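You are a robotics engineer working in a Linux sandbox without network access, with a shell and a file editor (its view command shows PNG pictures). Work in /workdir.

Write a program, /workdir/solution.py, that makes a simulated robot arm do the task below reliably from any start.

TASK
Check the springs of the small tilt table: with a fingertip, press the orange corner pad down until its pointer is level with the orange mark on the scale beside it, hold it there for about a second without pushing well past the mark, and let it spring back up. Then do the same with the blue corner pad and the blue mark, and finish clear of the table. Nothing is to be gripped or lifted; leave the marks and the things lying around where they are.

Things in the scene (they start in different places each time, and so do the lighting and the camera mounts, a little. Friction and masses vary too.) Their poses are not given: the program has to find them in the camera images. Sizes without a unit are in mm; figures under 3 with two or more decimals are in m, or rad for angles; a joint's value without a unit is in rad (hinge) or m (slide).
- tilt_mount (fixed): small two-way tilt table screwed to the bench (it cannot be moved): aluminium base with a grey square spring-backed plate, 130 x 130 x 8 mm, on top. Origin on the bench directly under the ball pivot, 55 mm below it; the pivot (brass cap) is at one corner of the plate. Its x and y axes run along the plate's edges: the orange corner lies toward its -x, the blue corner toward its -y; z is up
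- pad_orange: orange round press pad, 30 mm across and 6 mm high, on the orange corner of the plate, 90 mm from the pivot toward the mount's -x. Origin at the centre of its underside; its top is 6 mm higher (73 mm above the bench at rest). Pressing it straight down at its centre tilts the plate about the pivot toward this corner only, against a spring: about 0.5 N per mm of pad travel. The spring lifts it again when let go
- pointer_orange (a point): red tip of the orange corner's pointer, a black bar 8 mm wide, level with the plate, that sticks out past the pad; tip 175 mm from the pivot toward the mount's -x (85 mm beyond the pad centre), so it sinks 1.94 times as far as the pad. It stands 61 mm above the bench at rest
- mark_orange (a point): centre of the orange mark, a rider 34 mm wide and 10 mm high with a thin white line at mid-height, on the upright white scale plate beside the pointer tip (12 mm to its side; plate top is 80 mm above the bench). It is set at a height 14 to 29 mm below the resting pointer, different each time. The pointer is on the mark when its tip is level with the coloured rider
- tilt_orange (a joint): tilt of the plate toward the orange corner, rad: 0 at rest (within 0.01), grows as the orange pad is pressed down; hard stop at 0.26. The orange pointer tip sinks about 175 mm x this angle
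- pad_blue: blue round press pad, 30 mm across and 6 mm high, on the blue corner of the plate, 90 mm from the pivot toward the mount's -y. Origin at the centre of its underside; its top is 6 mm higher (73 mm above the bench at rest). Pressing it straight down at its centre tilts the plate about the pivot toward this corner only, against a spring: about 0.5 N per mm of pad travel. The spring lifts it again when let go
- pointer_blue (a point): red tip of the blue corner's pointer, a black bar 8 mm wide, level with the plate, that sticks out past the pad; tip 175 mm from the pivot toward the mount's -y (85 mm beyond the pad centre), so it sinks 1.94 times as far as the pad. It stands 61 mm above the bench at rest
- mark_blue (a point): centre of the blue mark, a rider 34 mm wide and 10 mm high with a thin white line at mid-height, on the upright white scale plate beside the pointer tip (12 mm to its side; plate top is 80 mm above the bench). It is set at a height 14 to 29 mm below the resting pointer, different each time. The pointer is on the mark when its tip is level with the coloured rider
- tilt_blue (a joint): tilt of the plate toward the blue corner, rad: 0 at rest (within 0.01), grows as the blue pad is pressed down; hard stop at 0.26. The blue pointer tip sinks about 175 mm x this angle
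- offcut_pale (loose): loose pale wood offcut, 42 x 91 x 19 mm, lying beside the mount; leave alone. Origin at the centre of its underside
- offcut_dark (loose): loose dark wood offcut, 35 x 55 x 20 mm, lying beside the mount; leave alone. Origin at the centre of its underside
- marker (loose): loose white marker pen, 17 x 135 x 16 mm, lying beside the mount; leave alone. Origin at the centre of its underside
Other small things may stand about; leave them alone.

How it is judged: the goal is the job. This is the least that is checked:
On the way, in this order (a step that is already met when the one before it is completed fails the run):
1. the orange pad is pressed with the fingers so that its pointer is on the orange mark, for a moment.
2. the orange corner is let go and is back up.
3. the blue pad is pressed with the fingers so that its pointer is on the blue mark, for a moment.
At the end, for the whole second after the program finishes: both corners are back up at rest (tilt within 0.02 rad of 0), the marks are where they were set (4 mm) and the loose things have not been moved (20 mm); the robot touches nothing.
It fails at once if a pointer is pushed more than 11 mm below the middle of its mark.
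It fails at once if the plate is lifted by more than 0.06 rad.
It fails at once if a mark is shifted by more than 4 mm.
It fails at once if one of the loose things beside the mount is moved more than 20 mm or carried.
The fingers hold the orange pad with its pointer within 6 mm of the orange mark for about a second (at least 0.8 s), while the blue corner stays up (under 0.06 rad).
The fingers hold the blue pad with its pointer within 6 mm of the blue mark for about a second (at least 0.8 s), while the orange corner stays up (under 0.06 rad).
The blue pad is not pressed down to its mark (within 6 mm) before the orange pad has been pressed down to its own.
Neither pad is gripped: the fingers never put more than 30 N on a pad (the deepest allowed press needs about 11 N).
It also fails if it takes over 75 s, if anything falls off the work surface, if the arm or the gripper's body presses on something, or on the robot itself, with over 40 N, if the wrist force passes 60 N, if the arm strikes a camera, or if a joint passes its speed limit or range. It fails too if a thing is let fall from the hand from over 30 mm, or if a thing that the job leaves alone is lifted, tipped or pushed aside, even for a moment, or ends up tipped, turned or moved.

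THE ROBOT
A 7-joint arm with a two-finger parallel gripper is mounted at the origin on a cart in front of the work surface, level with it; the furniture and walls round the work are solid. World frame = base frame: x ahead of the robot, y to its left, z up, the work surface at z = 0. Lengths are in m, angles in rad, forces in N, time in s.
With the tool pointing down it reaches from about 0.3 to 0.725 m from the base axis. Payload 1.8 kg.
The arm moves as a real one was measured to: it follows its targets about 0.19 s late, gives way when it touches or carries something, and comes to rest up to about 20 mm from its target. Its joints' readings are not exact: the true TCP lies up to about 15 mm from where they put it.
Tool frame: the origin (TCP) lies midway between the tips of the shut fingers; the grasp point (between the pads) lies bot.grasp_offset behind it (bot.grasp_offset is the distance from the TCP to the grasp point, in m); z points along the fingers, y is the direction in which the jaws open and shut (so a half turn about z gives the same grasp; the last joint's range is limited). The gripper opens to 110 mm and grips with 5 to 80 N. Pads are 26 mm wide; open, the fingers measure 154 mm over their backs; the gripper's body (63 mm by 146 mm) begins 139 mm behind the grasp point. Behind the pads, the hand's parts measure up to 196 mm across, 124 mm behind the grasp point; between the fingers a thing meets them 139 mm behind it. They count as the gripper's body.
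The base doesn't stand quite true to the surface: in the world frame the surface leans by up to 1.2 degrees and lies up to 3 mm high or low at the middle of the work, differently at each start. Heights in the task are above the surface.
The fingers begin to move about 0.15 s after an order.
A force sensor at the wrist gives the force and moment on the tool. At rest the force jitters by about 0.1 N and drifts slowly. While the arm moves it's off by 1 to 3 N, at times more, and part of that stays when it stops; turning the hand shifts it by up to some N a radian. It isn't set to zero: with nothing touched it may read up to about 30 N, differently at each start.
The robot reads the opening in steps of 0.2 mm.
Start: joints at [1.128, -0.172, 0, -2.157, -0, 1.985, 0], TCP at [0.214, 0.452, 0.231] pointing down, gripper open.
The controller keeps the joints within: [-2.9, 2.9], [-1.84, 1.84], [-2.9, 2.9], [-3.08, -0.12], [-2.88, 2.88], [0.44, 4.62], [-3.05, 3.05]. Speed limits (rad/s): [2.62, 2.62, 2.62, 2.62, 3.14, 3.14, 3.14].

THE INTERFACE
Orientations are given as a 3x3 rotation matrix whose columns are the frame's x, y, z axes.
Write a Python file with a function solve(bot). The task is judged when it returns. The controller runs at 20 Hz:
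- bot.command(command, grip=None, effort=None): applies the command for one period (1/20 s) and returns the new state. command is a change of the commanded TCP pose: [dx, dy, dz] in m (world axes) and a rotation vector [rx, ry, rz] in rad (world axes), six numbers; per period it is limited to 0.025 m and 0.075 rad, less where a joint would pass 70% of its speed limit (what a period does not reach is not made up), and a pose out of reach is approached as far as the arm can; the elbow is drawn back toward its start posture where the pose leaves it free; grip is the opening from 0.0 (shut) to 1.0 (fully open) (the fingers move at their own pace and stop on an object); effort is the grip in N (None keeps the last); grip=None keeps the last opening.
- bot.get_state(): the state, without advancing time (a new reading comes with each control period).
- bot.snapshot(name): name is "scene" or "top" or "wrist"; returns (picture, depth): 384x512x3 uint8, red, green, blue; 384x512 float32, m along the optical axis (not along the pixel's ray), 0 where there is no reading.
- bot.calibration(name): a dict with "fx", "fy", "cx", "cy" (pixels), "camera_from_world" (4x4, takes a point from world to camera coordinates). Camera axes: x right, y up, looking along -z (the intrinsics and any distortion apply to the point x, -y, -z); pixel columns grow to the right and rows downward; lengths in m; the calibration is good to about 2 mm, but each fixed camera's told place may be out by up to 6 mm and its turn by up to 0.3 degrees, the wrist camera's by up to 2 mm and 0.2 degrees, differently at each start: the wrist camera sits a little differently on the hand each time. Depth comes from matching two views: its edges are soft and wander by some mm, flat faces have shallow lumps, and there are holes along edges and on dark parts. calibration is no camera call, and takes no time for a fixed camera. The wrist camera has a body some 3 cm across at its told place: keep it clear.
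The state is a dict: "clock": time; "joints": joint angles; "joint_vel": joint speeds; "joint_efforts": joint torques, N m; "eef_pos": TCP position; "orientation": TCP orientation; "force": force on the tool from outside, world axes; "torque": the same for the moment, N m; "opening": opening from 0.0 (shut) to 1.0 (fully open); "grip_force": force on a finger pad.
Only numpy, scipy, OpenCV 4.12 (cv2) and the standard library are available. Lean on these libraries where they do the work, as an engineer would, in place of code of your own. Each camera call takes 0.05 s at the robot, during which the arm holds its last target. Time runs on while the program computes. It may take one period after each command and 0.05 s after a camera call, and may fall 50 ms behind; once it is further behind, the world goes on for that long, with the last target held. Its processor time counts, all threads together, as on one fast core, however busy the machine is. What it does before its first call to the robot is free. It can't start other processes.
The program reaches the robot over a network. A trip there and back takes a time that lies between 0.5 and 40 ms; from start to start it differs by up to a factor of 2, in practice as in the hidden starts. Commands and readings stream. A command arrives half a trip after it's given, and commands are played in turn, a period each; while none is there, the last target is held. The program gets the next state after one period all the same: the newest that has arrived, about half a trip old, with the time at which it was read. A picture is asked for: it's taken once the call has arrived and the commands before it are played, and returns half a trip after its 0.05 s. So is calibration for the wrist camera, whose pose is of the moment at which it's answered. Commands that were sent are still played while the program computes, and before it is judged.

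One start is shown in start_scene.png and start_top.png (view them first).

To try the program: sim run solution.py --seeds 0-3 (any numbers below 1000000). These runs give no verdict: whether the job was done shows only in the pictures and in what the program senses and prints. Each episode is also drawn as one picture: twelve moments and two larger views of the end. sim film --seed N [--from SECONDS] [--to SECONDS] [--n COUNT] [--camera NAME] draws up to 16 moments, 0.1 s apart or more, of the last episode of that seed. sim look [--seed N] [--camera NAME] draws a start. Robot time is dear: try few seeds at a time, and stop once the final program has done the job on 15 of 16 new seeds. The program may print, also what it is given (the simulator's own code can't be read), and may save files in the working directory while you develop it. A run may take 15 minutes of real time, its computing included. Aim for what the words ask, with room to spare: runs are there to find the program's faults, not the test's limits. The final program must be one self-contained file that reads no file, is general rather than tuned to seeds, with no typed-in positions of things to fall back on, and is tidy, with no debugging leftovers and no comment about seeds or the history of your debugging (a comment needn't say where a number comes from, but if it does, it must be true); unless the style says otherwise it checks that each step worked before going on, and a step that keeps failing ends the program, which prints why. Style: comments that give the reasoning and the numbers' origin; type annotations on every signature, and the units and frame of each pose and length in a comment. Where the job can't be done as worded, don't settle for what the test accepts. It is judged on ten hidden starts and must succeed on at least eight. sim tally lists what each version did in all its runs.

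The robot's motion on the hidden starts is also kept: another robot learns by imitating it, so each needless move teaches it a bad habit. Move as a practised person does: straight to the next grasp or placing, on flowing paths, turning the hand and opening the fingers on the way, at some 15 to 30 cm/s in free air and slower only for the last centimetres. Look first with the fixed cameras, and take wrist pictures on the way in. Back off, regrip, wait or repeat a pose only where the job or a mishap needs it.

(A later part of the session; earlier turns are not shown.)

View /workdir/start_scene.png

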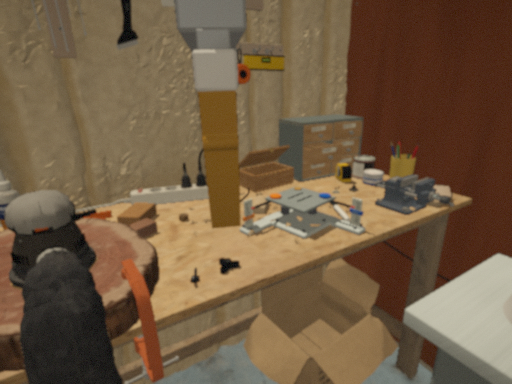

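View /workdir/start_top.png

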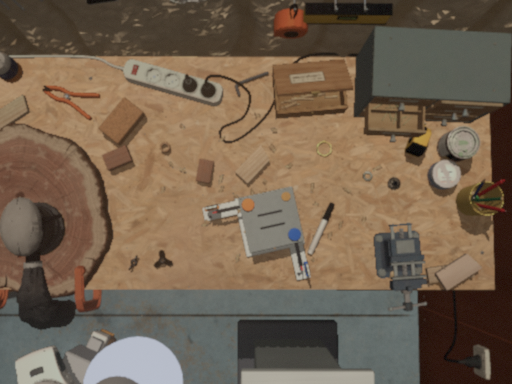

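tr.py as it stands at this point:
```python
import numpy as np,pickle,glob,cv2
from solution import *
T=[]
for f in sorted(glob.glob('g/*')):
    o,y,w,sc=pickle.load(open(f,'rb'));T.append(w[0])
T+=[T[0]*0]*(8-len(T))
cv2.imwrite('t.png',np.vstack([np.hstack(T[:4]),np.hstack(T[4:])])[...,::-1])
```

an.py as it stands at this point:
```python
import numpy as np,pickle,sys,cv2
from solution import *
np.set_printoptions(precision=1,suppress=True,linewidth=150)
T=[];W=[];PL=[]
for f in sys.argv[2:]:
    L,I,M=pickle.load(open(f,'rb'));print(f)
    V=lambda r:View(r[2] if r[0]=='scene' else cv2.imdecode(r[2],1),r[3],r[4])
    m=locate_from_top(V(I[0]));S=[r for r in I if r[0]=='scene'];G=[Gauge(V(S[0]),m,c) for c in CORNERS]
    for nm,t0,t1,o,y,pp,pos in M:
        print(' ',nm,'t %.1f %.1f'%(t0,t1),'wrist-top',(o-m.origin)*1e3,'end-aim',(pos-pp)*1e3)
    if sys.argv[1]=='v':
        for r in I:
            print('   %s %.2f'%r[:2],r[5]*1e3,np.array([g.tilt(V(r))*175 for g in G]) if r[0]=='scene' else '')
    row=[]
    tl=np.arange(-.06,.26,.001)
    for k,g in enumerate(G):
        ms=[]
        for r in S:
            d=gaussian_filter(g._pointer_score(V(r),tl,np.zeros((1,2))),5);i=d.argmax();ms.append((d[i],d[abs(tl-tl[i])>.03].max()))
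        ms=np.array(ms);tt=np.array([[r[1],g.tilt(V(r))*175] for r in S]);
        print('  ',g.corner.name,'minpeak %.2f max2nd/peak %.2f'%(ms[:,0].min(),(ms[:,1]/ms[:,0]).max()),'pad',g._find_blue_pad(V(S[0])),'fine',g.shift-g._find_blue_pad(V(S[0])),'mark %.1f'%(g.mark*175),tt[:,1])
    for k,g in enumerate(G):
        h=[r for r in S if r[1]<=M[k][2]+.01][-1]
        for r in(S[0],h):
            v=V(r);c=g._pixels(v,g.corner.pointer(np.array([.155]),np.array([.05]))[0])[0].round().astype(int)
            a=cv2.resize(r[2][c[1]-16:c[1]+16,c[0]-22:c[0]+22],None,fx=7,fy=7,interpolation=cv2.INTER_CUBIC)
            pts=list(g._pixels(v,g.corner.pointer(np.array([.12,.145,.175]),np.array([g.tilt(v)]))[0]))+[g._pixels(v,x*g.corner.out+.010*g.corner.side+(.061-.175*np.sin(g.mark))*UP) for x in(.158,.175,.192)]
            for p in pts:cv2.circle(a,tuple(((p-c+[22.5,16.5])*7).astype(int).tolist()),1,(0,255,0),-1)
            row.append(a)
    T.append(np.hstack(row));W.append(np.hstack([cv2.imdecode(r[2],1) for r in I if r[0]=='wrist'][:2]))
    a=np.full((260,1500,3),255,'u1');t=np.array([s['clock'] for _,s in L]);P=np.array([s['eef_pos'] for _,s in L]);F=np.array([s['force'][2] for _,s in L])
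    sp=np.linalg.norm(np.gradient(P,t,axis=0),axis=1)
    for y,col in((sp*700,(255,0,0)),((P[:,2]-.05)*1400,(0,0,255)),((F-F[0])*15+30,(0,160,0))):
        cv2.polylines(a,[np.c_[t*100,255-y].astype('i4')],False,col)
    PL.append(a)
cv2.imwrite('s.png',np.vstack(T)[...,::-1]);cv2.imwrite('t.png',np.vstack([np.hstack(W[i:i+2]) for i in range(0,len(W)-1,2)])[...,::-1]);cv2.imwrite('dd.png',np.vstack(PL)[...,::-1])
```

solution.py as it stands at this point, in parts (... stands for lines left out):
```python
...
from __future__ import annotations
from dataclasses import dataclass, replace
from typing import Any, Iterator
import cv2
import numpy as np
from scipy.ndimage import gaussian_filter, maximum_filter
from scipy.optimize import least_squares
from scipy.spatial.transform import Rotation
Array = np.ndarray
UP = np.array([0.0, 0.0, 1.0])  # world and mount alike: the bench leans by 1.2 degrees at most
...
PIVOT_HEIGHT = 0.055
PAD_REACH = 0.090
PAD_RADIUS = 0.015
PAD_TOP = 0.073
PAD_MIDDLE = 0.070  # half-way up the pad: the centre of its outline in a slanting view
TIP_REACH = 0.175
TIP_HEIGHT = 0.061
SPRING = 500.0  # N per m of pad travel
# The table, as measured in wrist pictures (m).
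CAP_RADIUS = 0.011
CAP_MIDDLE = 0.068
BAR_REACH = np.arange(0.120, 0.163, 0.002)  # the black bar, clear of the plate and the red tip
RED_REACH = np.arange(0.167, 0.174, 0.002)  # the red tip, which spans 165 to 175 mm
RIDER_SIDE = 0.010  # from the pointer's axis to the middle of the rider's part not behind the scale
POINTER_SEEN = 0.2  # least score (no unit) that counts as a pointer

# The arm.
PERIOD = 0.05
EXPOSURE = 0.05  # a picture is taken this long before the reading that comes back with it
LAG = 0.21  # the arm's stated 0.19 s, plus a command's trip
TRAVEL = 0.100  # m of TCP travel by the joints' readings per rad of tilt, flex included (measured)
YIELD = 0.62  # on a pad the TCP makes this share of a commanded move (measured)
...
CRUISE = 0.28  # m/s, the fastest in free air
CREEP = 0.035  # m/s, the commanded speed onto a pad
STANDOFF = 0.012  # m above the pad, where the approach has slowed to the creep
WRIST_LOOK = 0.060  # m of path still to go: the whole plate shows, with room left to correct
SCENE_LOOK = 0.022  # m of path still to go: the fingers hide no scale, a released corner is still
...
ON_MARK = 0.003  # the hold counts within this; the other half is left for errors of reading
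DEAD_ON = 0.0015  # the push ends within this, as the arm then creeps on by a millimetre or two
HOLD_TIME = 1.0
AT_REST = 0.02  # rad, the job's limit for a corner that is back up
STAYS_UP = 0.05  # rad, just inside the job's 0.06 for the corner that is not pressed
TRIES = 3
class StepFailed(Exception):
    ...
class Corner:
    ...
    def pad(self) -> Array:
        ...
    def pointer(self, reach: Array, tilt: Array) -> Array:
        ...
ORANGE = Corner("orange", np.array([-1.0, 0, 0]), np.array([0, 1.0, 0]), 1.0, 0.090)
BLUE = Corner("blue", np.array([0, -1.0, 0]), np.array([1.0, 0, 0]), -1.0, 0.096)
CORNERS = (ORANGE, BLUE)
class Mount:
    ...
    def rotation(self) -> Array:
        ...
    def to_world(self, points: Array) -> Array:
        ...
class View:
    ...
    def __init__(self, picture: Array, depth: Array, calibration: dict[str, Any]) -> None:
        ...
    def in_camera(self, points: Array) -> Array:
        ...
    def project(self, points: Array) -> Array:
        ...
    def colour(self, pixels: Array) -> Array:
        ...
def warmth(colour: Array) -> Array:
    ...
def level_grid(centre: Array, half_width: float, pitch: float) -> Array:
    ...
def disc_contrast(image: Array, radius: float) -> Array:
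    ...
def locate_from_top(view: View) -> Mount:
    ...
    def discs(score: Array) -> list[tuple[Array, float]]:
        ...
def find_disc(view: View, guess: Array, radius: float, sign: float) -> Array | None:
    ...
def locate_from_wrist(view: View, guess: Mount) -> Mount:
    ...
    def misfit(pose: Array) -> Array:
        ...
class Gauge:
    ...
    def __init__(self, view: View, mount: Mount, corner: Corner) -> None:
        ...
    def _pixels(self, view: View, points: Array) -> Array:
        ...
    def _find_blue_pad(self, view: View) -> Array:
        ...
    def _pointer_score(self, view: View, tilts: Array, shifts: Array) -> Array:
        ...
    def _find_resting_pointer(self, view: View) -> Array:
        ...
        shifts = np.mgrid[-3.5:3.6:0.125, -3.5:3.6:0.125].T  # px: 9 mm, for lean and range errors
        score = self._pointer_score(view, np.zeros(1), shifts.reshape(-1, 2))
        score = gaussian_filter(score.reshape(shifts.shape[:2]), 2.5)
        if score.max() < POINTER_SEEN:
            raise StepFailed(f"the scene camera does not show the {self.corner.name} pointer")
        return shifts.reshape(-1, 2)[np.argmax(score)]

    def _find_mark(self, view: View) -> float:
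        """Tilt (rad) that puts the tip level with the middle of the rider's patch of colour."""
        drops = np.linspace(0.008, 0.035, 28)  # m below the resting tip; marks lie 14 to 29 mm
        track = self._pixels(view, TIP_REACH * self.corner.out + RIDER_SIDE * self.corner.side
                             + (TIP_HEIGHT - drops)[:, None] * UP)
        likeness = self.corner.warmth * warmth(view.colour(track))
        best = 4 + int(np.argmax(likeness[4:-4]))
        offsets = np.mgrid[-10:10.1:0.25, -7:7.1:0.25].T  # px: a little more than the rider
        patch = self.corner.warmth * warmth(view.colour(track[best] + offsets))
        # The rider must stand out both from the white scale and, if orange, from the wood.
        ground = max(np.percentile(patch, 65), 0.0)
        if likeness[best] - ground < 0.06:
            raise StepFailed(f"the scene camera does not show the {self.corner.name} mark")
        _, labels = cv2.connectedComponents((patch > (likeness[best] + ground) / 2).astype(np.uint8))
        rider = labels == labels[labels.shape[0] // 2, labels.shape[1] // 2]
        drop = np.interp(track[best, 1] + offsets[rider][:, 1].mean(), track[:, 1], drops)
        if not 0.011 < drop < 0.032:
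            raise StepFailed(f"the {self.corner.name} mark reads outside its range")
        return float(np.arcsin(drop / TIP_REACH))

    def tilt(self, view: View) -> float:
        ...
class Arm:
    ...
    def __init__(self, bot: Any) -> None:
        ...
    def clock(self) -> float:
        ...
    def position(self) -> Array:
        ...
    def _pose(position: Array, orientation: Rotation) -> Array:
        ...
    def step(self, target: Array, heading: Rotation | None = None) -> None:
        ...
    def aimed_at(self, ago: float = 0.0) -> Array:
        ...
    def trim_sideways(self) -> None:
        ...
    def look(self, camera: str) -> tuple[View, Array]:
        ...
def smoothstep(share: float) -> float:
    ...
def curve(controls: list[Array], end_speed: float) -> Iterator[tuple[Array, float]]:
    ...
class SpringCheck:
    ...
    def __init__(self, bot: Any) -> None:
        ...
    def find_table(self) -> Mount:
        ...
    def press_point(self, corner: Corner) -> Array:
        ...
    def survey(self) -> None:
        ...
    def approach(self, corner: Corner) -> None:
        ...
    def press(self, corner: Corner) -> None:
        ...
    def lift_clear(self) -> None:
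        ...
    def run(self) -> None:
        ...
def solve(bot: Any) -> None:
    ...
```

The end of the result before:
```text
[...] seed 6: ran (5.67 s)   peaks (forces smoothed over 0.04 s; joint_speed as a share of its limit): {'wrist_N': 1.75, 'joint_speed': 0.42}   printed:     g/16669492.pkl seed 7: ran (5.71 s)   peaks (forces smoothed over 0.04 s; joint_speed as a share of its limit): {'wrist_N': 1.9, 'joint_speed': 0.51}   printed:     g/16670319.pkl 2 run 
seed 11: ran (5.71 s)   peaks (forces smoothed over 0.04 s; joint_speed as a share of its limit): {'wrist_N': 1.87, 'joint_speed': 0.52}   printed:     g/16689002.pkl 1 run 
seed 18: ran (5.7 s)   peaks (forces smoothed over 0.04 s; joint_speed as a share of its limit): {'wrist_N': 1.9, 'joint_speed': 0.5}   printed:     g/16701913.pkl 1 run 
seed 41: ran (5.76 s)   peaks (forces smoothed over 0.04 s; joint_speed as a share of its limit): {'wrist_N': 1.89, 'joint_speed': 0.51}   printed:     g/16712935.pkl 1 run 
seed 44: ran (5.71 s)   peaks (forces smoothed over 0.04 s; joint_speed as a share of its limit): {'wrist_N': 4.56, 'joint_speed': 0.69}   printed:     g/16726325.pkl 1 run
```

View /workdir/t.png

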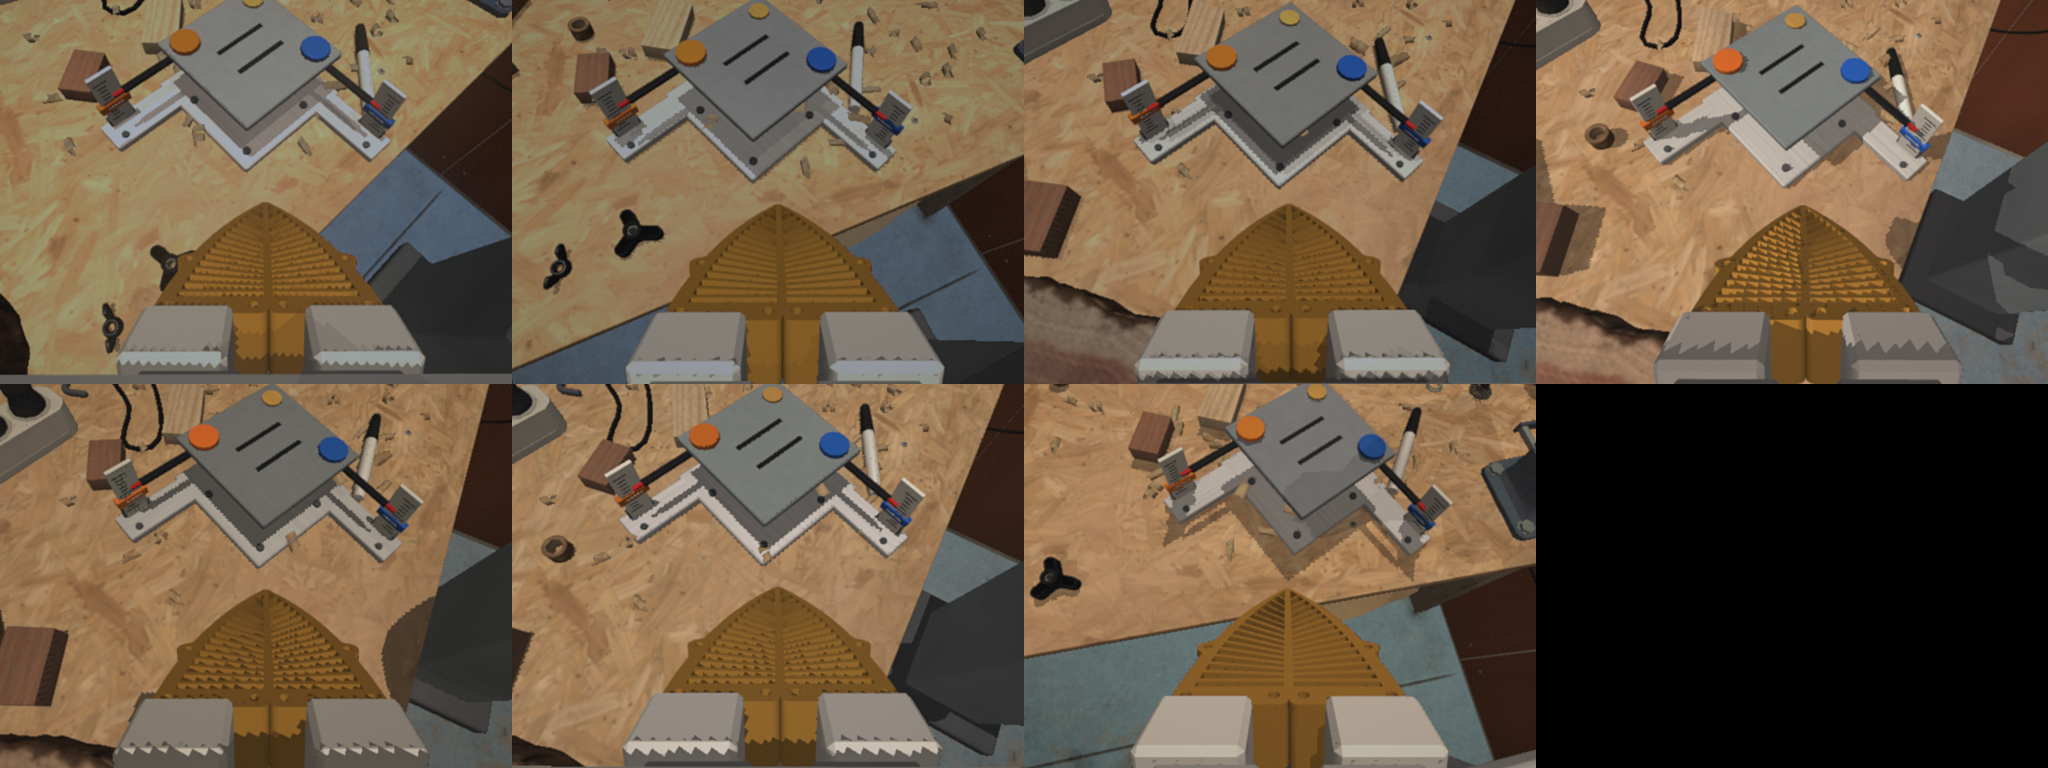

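```bash
cd /workdir; cat > tr.py <<'E'
import numpy as np,pickle,glob,cv2
from solution import *
import old
T=[];S=[]
for f in sorted(glob.glob('g/*')):
    o,y,w,sc=pickle.load(open(f,'rb'));m=Mount(o,y);v=View(*w)
    P=[ORANGE.pad(),BLUE.pad()];px=[find_disc(v,m.to_world(c.pad()),.015,c.warmth) for c in CORNERS]
    R,G,B=v.picture.transpose(2,0,1);red=((R-G-np.maximum(G-B,0))/(R+G+B+1)>.33)
    n,l,st,ce=cv2.connectedComponentsWithStats(red.astype('u1'))
    for c in CORNERS:
        p=.170*c.out+.061*UP;q=v.project(m.to_world(p));i=min((i for i in range(1,n) if st[i,4]>8),key=lambda i:np.linalg.norm(ce[i]-q));P.append(p);px.append(ce[i])
    ok=[i for i in range(4) if px[i] is not None];P=np.array(P)[ok];px=np.array([px[i] for i in ok])
    W=lambda x,p:m.to_world(Rotation.from_rotvec(x[3:]).apply(p.reshape(-1,3)).reshape(p.shape)+x[:3])
    fit=least_squares(lambda x:np.r_[(v.project(W(x,P))-px).ravel(),x[3:5]*20],np.zeros(6))
    row=[];out=[]
    for c in CORNERS:
        r,z=np.meshgrid(np.arange(.15,.2,.0002),np.arange(.09,.015,-.0002))
        a=v.colour(v.project(W(fit.x,r[...,None]*c.out+.010*c.side+z[...,None]*UP))).clip(0,255).astype('u1').copy()
        for h in range(20,90,10):cv2.line(a,(0,int((90-h)*5)),(250,int((90-h)*5)),(0,255,0) if h==80 else (0,110,0))
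        row.append(a)
        s=View(*sc);res=[]
        for M in (old,__import__('solution')):
            try:res.append('%.1f'%(175*np.sin(M.Gauge(s,m,c).mark)))
            except Exception as e:res.append('fail')
        out.append(res)
        q=s.project(m.to_world(.16*c.out+.05*UP)).astype(int);S.append(cv2.resize(sc[0][q[1]-20:q[1]+20,q[0]-18:q[0]+18],None,fx=7,fy=7,interpolation=cv2.INTER_CUBIC))
    print(f,round(np.degrees(y)),len(ok),np.abs(fit.fun).max().round(2),out)
    T.append(np.vstack(row))
cv2.imwrite('t.png',np.hstack(T)[...,::-1]);cv2.imwrite('s.png',np.vstack([np.hstack(S[::2]),np.hstack(S[1::2])])[...,::-1])
E
python3 tr.py
```

View /workdir/t.png

View /workdir/s.png

```text
g/16654392.pkl -90 3 0.14 [['21.1', '22.3'], ['20.0', '22.1']]
g/16669492.pkl -69 3 0.28 [['24.9', '28.0'], ['14.7', '15.3']]
g/16670319.pkl -108 3 0.5 [['11.8', '12.0'], ['18.2', '24.5']]
g/16689002.pkl -111 4 0.38 [['20.1', '20.5'], ['24.3', '30.7']]
g/16701913.pkl -114 4 0.51 [['22.9', '23.6'], ['20.5', '27.8']]
g/16712935.pkl -108 3 0.49 [['18.2', '18.6'], ['21.7', '28.9']]
g/16726325.pkl -63 4 0.37 [['25.5', '27.8'], ['26.9', '27.4']]
```

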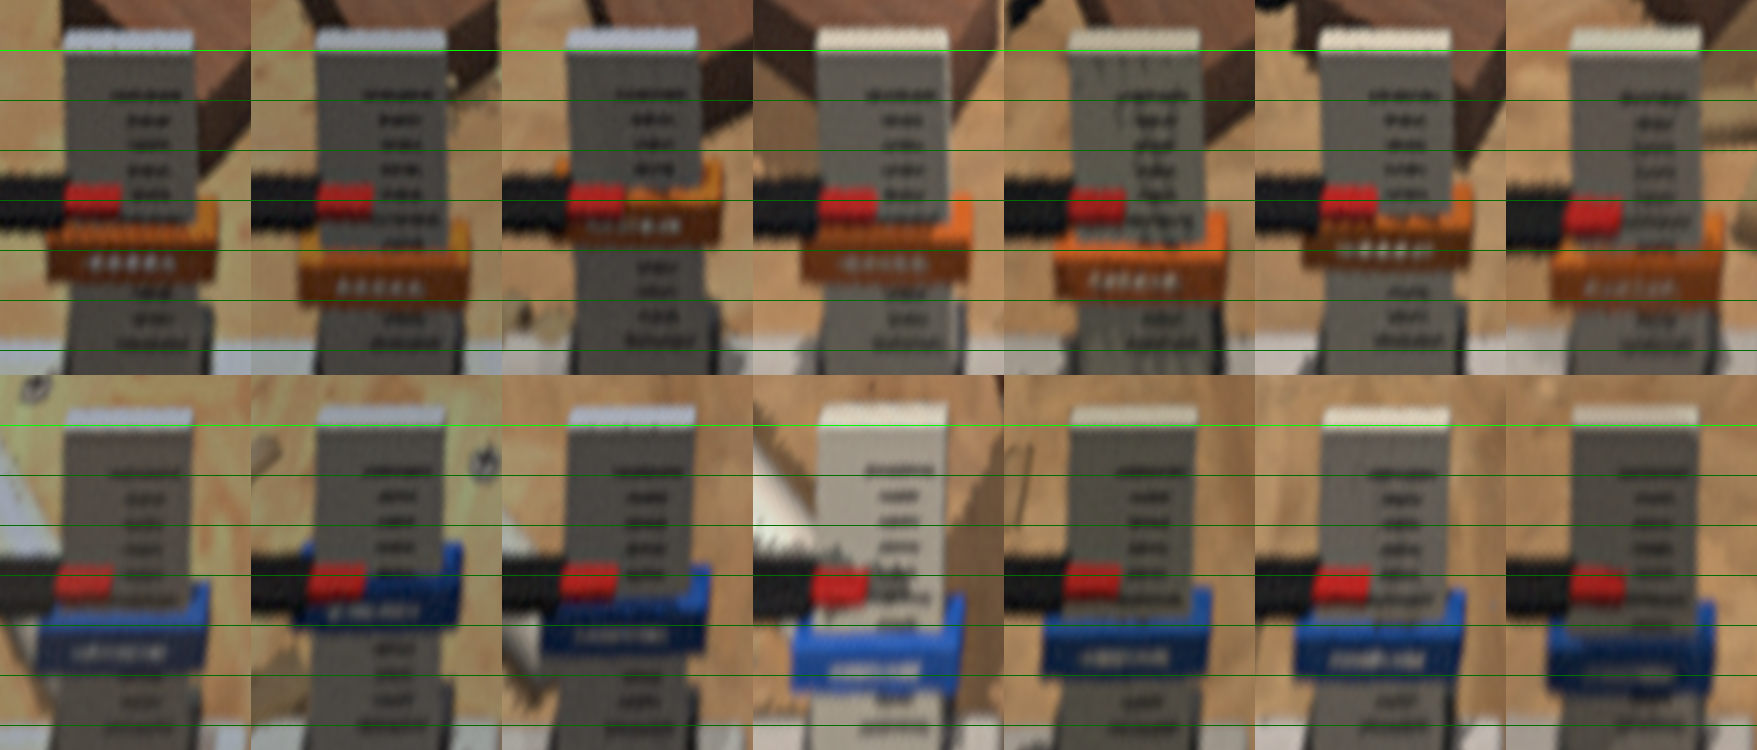

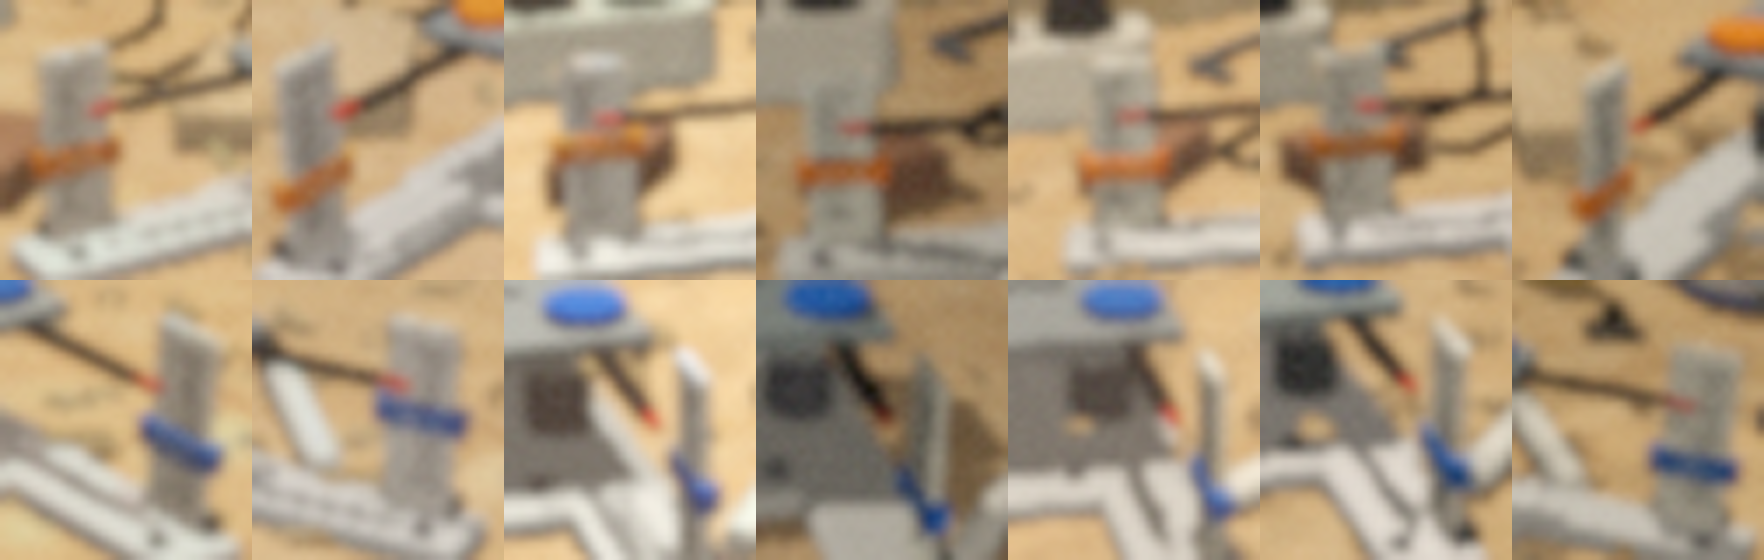

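```bash
cd /workdir; python3 - <<'E'
s=open('solution.py').read()
a=s.index("    def _find_mark");b=s.index("    def tilt(")
s=s[:a]+'''    def _box(self, view: View, size: Array, height: float) -> Array:
        """Outline (px) of a box on the scale, given its size and its centre's height (m, mount)."""
        corners = (np.mgrid[:2, :2, :2].reshape(3, -1).T - 0.5) * size
        corners = corners + [TIP_REACH, SCALE_SIDE, height]
        axes = np.array([self.corner.out, self.corner.side, UP])
        return cv2.convexHull(self._pixels(view, corners @ axes).astype(np.float32))[:, 0]

    def _find_mark(self, view: View) -> float:
        """Tilt (rad) that puts the tip level with the rider, found by matching its outline."""
        # The outline is drawn half-way down the marks' range, 14 to 29 mm below the resting tip.
        drop, zoom = 0.0215, 6  # m; cells to a pixel
        height = TIP_HEIGHT - drop
        rider = self._box(view, RIDER_SIZE, height)
        # The scale above the rider hides its far side, which matters in a slanting view.
        scale = self._box(view, SCALE_SIZE, height + (RIDER_SIZE[2] + SCALE_SIZE[2]) / 2)
        corner = rider.min(axis=0) - 2.0  # px: the template has a border of 2
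        columns, rows = np.ceil((rider.max(axis=0) + 2.0 - corner) * zoom).astype(int)
        template = np.zeros((rows, columns), np.float32)
        for outline, value in ((rider, 1.0), (scale, 0.0)):
            cv2.fillConvexPoly(template, np.round((outline - corner) * zoom).astype(np.int32), value)

        slide = np.array([2, 6]) * zoom  # cells either way: sideways for errors, up and down
        cells = np.mgrid[-slide[0]:columns + slide[0], -slide[1]:rows + slide[1]].T
        patch = self.corner.warmth * warmth(view.colour(corner + cells / zoom))
        # Only colour beyond that of the white scale and, for orange, of the wood counts as rider.
        patch = np.maximum(patch - max(np.percentile(patch, 60), 0.0), 0.0).astype(np.float32)
        match = cv2.matchTemplate(patch, gaussian_filter(template, 0.7 * zoom), cv2.TM_CCOEFF_NORMED)
        _, quality, _, (_, row) = cv2.minMaxLoc(match)
        metre = rider.mean(axis=0)[1] - self._box(view, RIDER_SIZE, height + 0.01).mean(axis=0)[1]
        drop += 0.01 * (row - slide[1]) / zoom / metre
        self.q=quality
        if quality < 0.5 or not 0.010 < drop < 0.033:
            raise StepFailed(f"the scene camera does not show the {self.corner.name} mark")
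        return float(np.arcsin(drop / TIP_REACH))

'''+s[b:]
a=s.index("RIDER_SIDE =");b=s.index("POINTER_SEEN =")
s=s[:a]+"""RIDER_SIZE = np.array([0.034, 0.010, 0.010])  # along the pointer, across it, upright
SCALE_SIZE = np.array([0.026, 0.004, 0.030])  # likewise, for the scale's part above the rider
"""+s[b:]
s=s.replace("SPRING = 500","SCALE_SIDE = 0.012  # from the pointer's axis to the middle of its scale\nSPRING = 500")
open('solution.py','w').write(s)
E
cat > ev.py <<'E'
import numpy as np,pickle,glob,time
from solution import *
tr=np.array([[20.8,25.8,14.0,20.9,24.6,18.4,25.9],[23.2,15.4,19.8,26.8,24.3,25.0,27.4]]).T
for f,t in zip(sorted(glob.glob('g/*')),tr):
    o,y,w,sc=pickle.load(open(f,'rb'));t0=time.process_time()
    G=[Gauge(View(*sc),Mount(o,y),c) for c in CORNERS]
    print(round(np.degrees(y)),[('%+.1f q%.2f'%(175*np.sin(g.mark)-x,getattr(g,'q',0))) for g,x in zip(G,t)],'%.3f'%(time.process_time()-t0))
E
OMP_NUM_THREADS=1 python3 ev.py; sed -i 's/np.vstack(\[np.hstack(W/np.vstack([np.hstack(W/; s/g.mark\*175),tt/g.mark*175),round(getattr(g,"q",0),2),tt/' an.py; python3 an.py q r/*.pkl | grep minpeak | cut -c1-220
```

```text
-90 ['+0.2 q0.83', '-3.4 q0.77'] 0.039
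-69 ['+0.4 q0.88', '-1.1 q0.78'] 0.033
-108 ['-2.2 q0.84', '+0.1 q0.60'] 0.032
-111 ['-0.8 q0.74', '+0.8 q0.75'] 0.032
-114 ['-1.1 q0.86', '+0.1 q0.73'] 0.033
-108 ['-0.3 q0.71', '+0.3 q0.74'] 0.033
-63 ['-0.1 q0.86', '-0.7 q0.77'] 0.033
   orange minpeak 0.58 max2nd/peak 0.23 pad [-2.9  2. ] fine [-0.2 -0.8] mark 16.5 0.87 [ 0.   9.8 12.1 14.2 15.6 16.1 16.1 16.5 16.3 -0.3  0.  -0.2 -0.2 -0.2  0.  -0.2  0.   0.  -0.3]
   blue minpeak 0.57 max2nd/peak 0.32 pad [-2.9  2. ] fine [0.2 0.9] mark 22.0 0.77 [ 0.  -1.4 -1.7 -1.7 -1.9 -1.7 -1.7 -1.9 -1.7  0.   8.2 13.8 17.9 21.4 22.1 22.2 22.2 22.1  0. ]
   orange minpeak 0.52 max2nd/peak 0.20 pad [-1.  -2.6] fine [0.4 0.5] mark 21.1 0.83 [ 0.  13.5 15.6 18.  19.4 19.8 20.  20.3 -0.2  0.2  0.   0.  -0.2 -0.2 -0.2 -0.2]
   blue minpeak 0.56 max2nd/peak 0.18 pad [-1.  -2.6] fine [ 0.  -0.9] mark 20.2 0.75 [ 0.  -0.9 -0.9 -1.  -1.4 -1.2 -1.2 -1.   0.2 10.9 17.3 18.6 18.7 18.7 18.7  0.9]
   orange minpeak 0.58 max2nd/peak 0.17 pad [-2.2  0. ] fine [-0.1 -0.9] mark 17.1 0.81 [-0.2 12.1 14.9 15.1 15.4 15.6 15.8 -0.2  0.2  0.   0.   0.  -0.2 -0.2 -0.2 -0.2]
   blue minpeak 0.63 max2nd/peak 0.43 pad [-2.2  0. ] fine [0. 0.] mark 18.1 0.7 [ 0.  -1.4 -1.7 -1.6 -1.6 -1.6 -1.6  0.  10.  13.  15.6 17.7 17.5 17.5 17.3  0. ]
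   orange minpeak 0.79 max2nd/peak 0.09 pad [-2.1 -2.3] fine [-0.1 -0.5] mark 26.3 0.88 [ 0.  13.  15.6 20.  23.3 24.2 24.5 24.7 24.9  0.   0.2  0.2  0.2  0.2  0.2  0.2  0.2  0. ]
   blue minpeak 0.66 max2nd/peak 0.09 pad [-2.1 -2.3] fine [-0.5 -0.5] mark 14.3 0.78 [ 0.2 -1.4 -1.7 -1.9 -2.1 -2.1 -2.1 -2.1 -2.3  0.2  4.   7.5 11.7 13.3 13.3 13.3 13.3  0.2]
   orange minpeak 0.56 max2nd/peak 0.12 pad [1.  1.5] fine [ 0.1 -1.2] mark 11.8 0.85 [ 0.   8.8  9.5  9.8 10.3 11.  11.2  0.  -0.2 -0.2 -0.2 -0.2 -0.2  0.  -0.2 -0.2  0.   0. ]
   blue minpeak 0.79 max2nd/peak 0.48 pad [1.  1.5] fine [-0.5 -0.4] mark 20.8 0.55 [ 0.  -0.3 -0.3 -0.3 -0.3 -0.3 -0.2  0.2  7.7 11.  13.5 15.2 17.  17.7 17.7 17.9 18.   0.2]
   orange minpeak 0.66 max2nd/peak 0.23 pad [-1.4 -1.1] fine [-0.5 -0.2] mark 15.2 0.88 [ 0.   5.6  8.2 11.6 13.3 13.7 14.  14.2  0.   0.4  0.4  0.5  0.5  0.5  0.7  0.7  0.7  0. ]
   blue minpeak 0.47 max2nd/peak 0.12 pad [-1.4 -1.1] fine [-0.1 -0.4] mark 25.4 0.73 [-0.2 -0.9 -1.6 -1.9 -2.1 -2.1 -2.1 -2.1 -0.2 15.8 18.4 22.4 24.5 24.9 24.9 24.9 24.9 -0.2]
```

```bash
cd /workdir; cat > ov.py <<'E'
import numpy as np,pickle,glob,time
from solution import *
tr=np.array([[20.8,25.8,14.0,20.9,24.6,18.4,25.9],[23.2,15.4,19.8,26.8,24.3,25.0,27.4]]).T
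F=sorted(glob.glob('g/*'));T=[]
for i,k in((0,1),(2,0),(1,1),(2,1)):
    o,y,w,sc=pickle.load(open(F[i],'rb'));v=View(*sc);c=CORNERS[k];g=Gauge(v,Mount(o,y),c)
    q=g._pixels(v,.16*c.out+.05*UP).astype(int)-[16,18];Z=14
    a=cv2.resize(sc[0][q[1]:q[1]+36,q[0]:q[0]+32],None,fx=Z,fy=Z,interpolation=cv2.INTER_CUBIC);b=a.copy()
    tp=lambda p:((p-q+.5)*Z).astype('i4')
    cv2.polylines(a,[tp(g._box(v,RIDER_SIZE,.061-tr[i,k]/1e3)),tp(g._box(v,np.array([.026,.004,.03]),.065))],True,(0,255,0))
    for p in g._pixels(v,c.pointer(np.array([.11,.12,.14,.165,.175]),np.zeros(1))[0]):cv2.circle(a,tuple(tp(p).tolist()),2,(0,255,0),-1)
    T.append(np.vstack([a,b]))
cv2.imwrite('s.png',np.hstack(T)[...,::-1])
E
python3 ov.py
```

View /workdir/s.png

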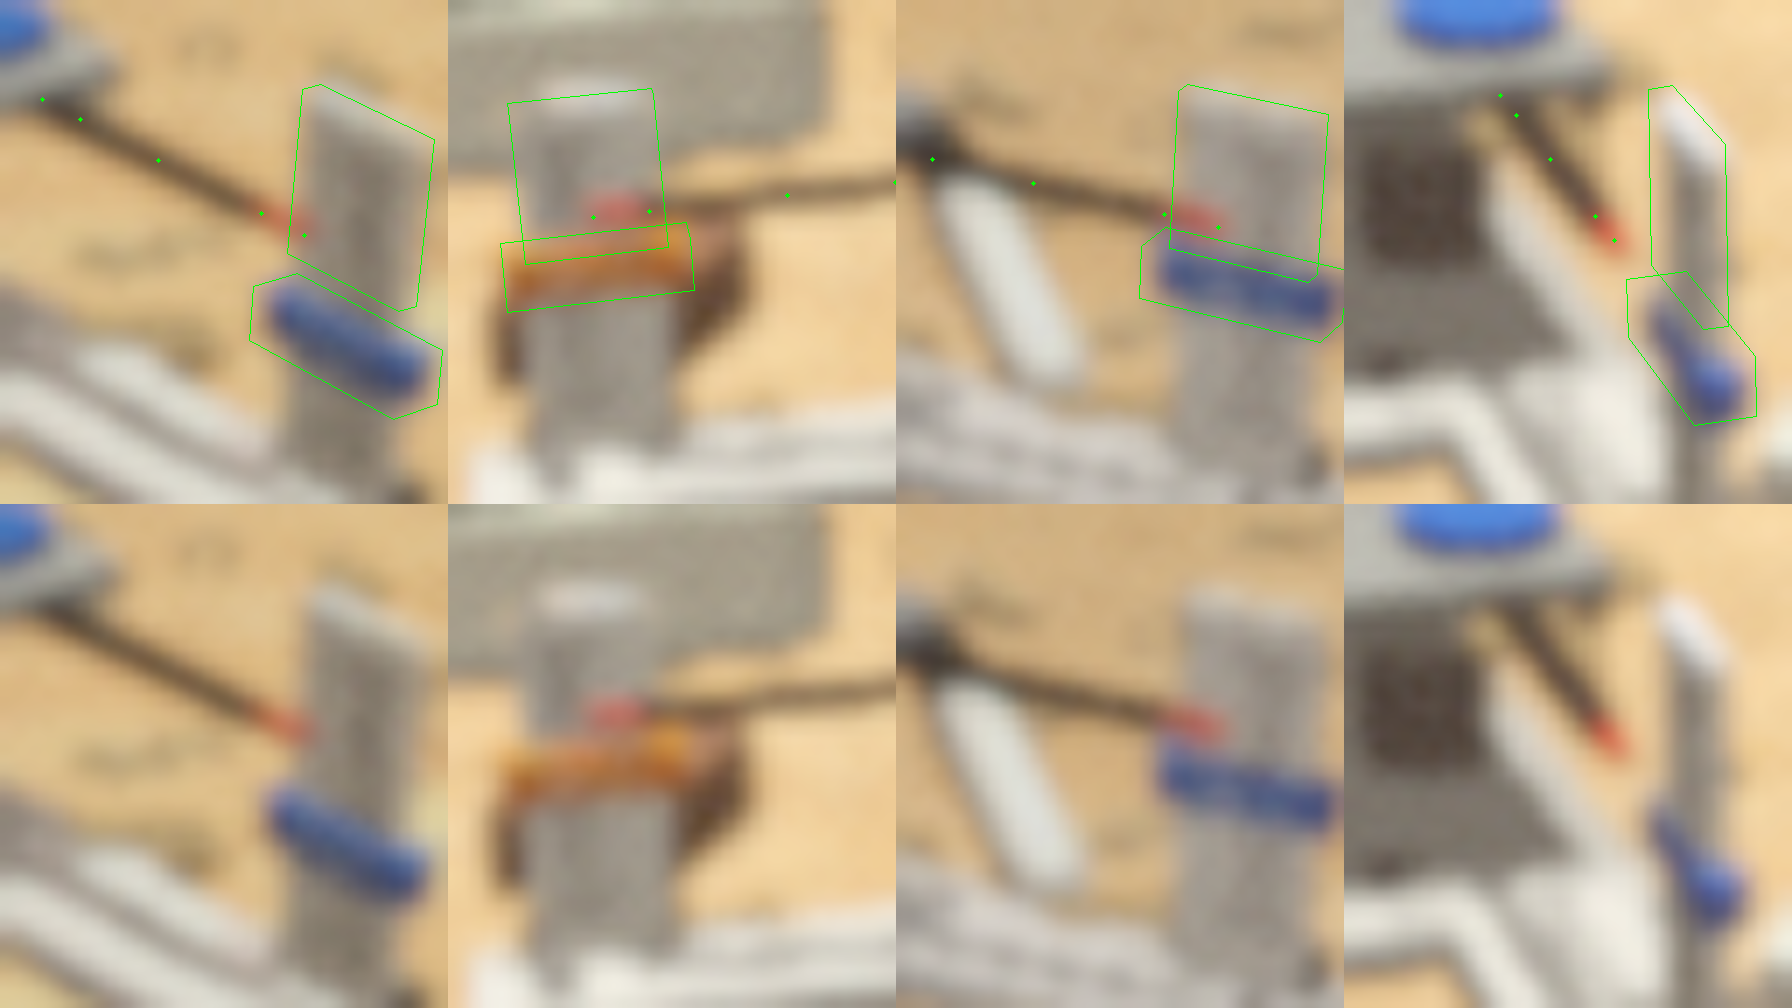

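```bash
cd /workdir; for p in 2 3; do sed "s/gaussian_filter(template, 0.7 \* zoom)/gaussian_filter(template, 0.8 * zoom) ** $p/" solution.py > /tmp/solution.py; cp ev.py /tmp/; echo $p; python3 /tmp/ev.py; done
```

```text
2
-90 ['+0.2 q0.88', '-3.0 q0.85'] 0.038
-69 ['+0.0 q0.94', '-1.1 q0.87'] 0.031
-108 ['-2.2 q0.84', '+0.1 q0.69'] 0.030
-111 ['-0.8 q0.77', '+0.8 q0.84'] 0.029
-114 ['-1.1 q0.88', '+0.1 q0.83'] 0.029
-108 ['-0.3 q0.74', '+0.3 q0.82'] 0.029
-63 ['-0.1 q0.93', '-0.7 q0.86'] 0.031
3
-90 ['+0.2 q0.88', '-3.0 q0.89'] 0.035
-69 ['+0.0 q0.95', '-1.1 q0.91'] 0.029
-108 ['-2.2 q0.82', '+0.1 q0.73'] 0.030
-111 ['-0.8 q0.77', '+0.8 q0.88'] 0.029
-114 ['-1.1 q0.86', '-0.3 q0.86'] 0.029
-108 ['-0.3 q0.74', '+0.7 q0.85'] 0.029
-63 ['-0.1 q0.94', '-0.7 q0.89'] 0.031
```

```bash
cd /workdir; python3 - <<'E'
s=open('solution.py').read()
a=s.index("    def _find_mark");b=s.index("    def tilt(")
s=s[:a]+'''    def _find_mark(self, view: View) -> float:
        """Tilt (rad) that puts the tip level with the rider, found by matching its outline."""
        # The outline is drawn half-way down the marks' range, 14 to 29 mm below the resting tip.
        drop, zoom = 0.0215, 6  # m; cells to a pixel
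        height = TIP_HEIGHT - drop
        rider = self._box(view, RIDER_SIZE, height)
        # The scale above the rider hides its far side, which matters in a slanting view.
        scale = self._box(view, SCALE_SIZE, height + (RIDER_SIZE[2] + SCALE_SIZE[2]) / 2)
        first = rider.min(axis=0) - 2.0  # px: the template has a border of 2
        columns, rows = np.ceil((rider.max(axis=0) + 2.0 - first) * zoom).astype(int)
        template = np.zeros((rows, columns), np.float32)
        for outline, value in ((rider, 1.0), (scale, 0.0)):
            cv2.fillConvexPoly(template, np.round((outline - first) * zoom).astype(np.int32), value)
        # Blurred like the picture; squared, as bright surroundings eat into the rider's edges.
        template = gaussian_filter(template, 0.8 * zoom) ** 2

        slide = np.array([2, 7]) * zoom  # cells either way: sideways, and up and down the scale
        cells = np.mgrid[-slide[0]:columns + slide[0], -slide[1]:rows + slide[1]].T
        patch = self.corner.warmth * warmth(view.colour(first + cells / zoom))
        # Only colour beyond that of the white scale and, for orange, of the wood counts as rider.
        patch = np.maximum(patch - max(np.percentile(patch, 60), 0.0), 0.0).astype(np.float32)
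        match = cv2.matchTemplate(patch, template, cv2.TM_CCOEFF_NORMED)
        _, quality, _, (_, row) = cv2.minMaxLoc(match)
        lower = self._box(view, RIDER_SIZE, height - 0.01)
        rows_per_m = (lower[:, 1].max() - rider[:, 1].max()) / 0.01
        drop += (row - slide[1]) / zoom / rows_per_m + MARK_BIAS
        if quality < 0.45 or not 0.010 < drop < 0.033:
            raise StepFailed(f"the scene camera does not show the {self.corner.name} mark")
        return float(np.arcsin(drop / TIP_REACH))

'''+s[b:]
s=s.replace("""POINTER_SEEN =""","""
# Reading the scales.
MARK_BIAS = 0.0006  # m: marks read this much too high on average, against close-up pictures
POINTER_SEEN =""")
open('solution.py','w').write(s)
E
python3 ev.py; mkdir -p r_old; mv r/* r_old; (cat solution.py; echo EXTRA=0; cat tail.py) > dbg.py; for s in 11 18 44; do sim run dbg.py --seeds $s | grep -v drawn; done; sim run dbg.py --seeds 7 | grep -v drawn;  python3 an.py q r/*.pkl
```

View /workdir/s.png

```text
-90 ['+0.8 q0.00', '-2.4 q0.00'] 0.034
-69 ['+0.6 q0.00', '-0.5 q0.00'] 0.029
-108 ['-1.7 q0.00', '+0.7 q0.00'] 0.029
-111 ['-0.2 q0.00', '+1.4 q0.00'] 0.028
-114 ['-0.5 q0.00', '+0.7 q0.00'] 0.029
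-108 ['+0.3 q0.00', '+0.9 q0.00'] 0.028
-63 ['+0.5 q0.00', '-0.1 q0.00'] 0.029
seed 11: ran (12.98 s, 0.07 s of it while the program computed)
  peaks (forces smoothed over 0.04 s; joint_speed as a share of its limit): {'wrist_N': 8.71, 'joint_speed': 0.31}
  printed:
    orange: mark 20.7 mm down, held -0.4 mm from it with 5.1 N
    trying again: the wrist camera shows too little of the plate
    blue: mark 27.8 mm down, held -0.2 mm from it with 8.2 N
    both springs checked; both corners are back up
    r/16897395.pkl
1 run
seed 18: ran (12.06 s, 0.06 s of it while the program computed)
  peaks (forces smoothed over 0.04 s; joint_speed as a share of its limit): {'wrist_N': 6.67, 'joint_speed': 0.32}
  printed:
    orange: mark 24.1 mm down, held -1.2 mm from it with 5.9 N
    blue: mark 25.8 mm down, held -0.7 mm from it with 6.2 N
    both springs checked; both corners are back up
    r/16927344.pkl
1 run
seed 44: ran (12.57 s, 0.09 s of it while the program computed)
  peaks (forces smoothed over 0.04 s; joint_speed as a share of its limit): {'wrist_N': 7.54, 'joint_speed': 0.18}
  printed:
    orange: mark 26.8 mm down, held -1.0 mm from it with 6.5 N
    blue: mark 27.3 mm down, held -0.8 mm from it with 6.6 N
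    both springs checked; both corners are back up
    r/16981619.pkl
1 run
seed 7: ran (11.62 s, 0.07 s of it while the program computed)
  peaks (forces smoothed over 0.04 s; joint_speed as a share of its limit): {'wrist_N': 5.22, 'joint_speed': 0.32}
  printed:
    orange: mark 12.3 mm down, held -0.4 mm from it with 2.3 N
    blue: mark 20.9 mm down, held -0.5 mm from it with 5.1 N
    both springs checked; both corners are back up
    r/17011973.pkl
1 run
r/16897395.pkl
  orange t 2.5 4.8 wrist-top [16.4 -1.1  1.1] end-aim [  2.9   4.8 -10.3]
  blue t 7.4 10.3 wrist-top [16.5 -1.8  3.9] end-aim [ -2.8  -0.5 -19.7]
   orange minpeak 0.57 max2nd/peak 0.24 pad [-1.9  1.5] fine [ 0.9 -0.1] mark 20.7 0 [ 0.  15.8 18.  18.4 19.3 19.8 20.3  0.   0.   0.  -0.2 -0.3 -0.3 -0.3 -0.3 -0.5  0.2]
   blue minpeak 1.17 max2nd/peak 0.48 pad [-1.9  1.5] fine [-0.8 -0.9] mark 27.9 0 [ 0.  -1.  -1.  -0.9 -0.9 -0.9 -0.9  0.  14.9 17.7 21.7 25.6 26.1 26.8 27.3 27.7 -0.2]
r/16927344.pkl
  orange t 2.7 4.9 wrist-top [ 7.  -8.5  6.6] end-aim [  2.5   5.  -11.3]
  blue t 6.5 9.3 wrist-top [ 2.8 -7.7 11.2] end-aim [ -4.3  -0.5 -21.3]
   orange minpeak 0.47 max2nd/peak 0.48 pad [2.9 0.1] fine [ 0.5 -0.6] mark 24.1 0 [ 0.  17.9 22.2 22.1 22.4 22.6 22.9  0.2 -0.3 -0.5 -0.7 -0.7 -0.7 -0.7 -0.7  0. ]
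   blue minpeak 0.63 max2nd/peak 0.66 pad [2.9 0.1] fine [-0.2  0.2] mark 25.9 0 [ 0.  -1.7 -1.9 -1.7 -1.6 -1.7 -1.6 -0.5  7.5 17.5 23.3 23.8 24.9 25.6 25.2 -0.5]
r/16981619.pkl
  orange t 2.6 5.4 wrist-top [ 3.1 -2.8  8.8] end-aim [  3.6   3.  -20.1]
  blue t 7.0 9.8 wrist-top [ 2.8 -5.7  7.4] end-aim [ -1.5  -3.9 -18.4]
   orange minpeak 0.84 max2nd/peak 0.18 pad [ 1.4 -0.1] fine [ 0.  -0.1] mark 26.9 0 [ 0.  11.6 18.2 24.5 25.6 25.7 25.9 25.9  0.   0.2  0.   0.4  0.4  0.4  0.4  0.4  0.4  0. ]
   blue minpeak 0.56 max2nd/peak 0.05 pad [ 1.4 -0.1] fine [-0.6 -0.5] mark 27.4 0 [ 0.  -1.6 -2.3 -2.6 -2.8 -2.8 -2.8 -2.8  0.2 15.8 18.4 22.8 25.6 26.1 26.4 26.6 26.6  0. ]
r/17011973.pkl
  orange t 2.6 4.6 wrist-top [ 6.7 -0.7  7.9] end-aim [ 3.3  5.4 -5.3]
  blue t 6.1 8.9 wrist-top [ 7.2 -0.5  9.1] end-aim [ -3.9  -0.7 -14.2]
   orange minpeak 0.56 max2nd/peak 0.13 pad [1.  1.5] fine [ 0.1 -1.2] mark 12.3 0 [ 0.   8.8  9.5 10.2 11.2 11.6 11.9  0.  -0.2 -0.2 -0.2 -0.2 -0.2  0.   0.  -0.2 -0.2]
   blue minpeak 0.79 max2nd/peak 0.47 pad [1.  1.5] fine [-0.5 -0.4] mark 21.0 0 [ 0.  -0.3 -0.3 -0.3 -0.3 -0.3 -0.2  0.   9.6 12.4 15.9 18.7 20.1 20.5 20.3 20.5  0.4]
```

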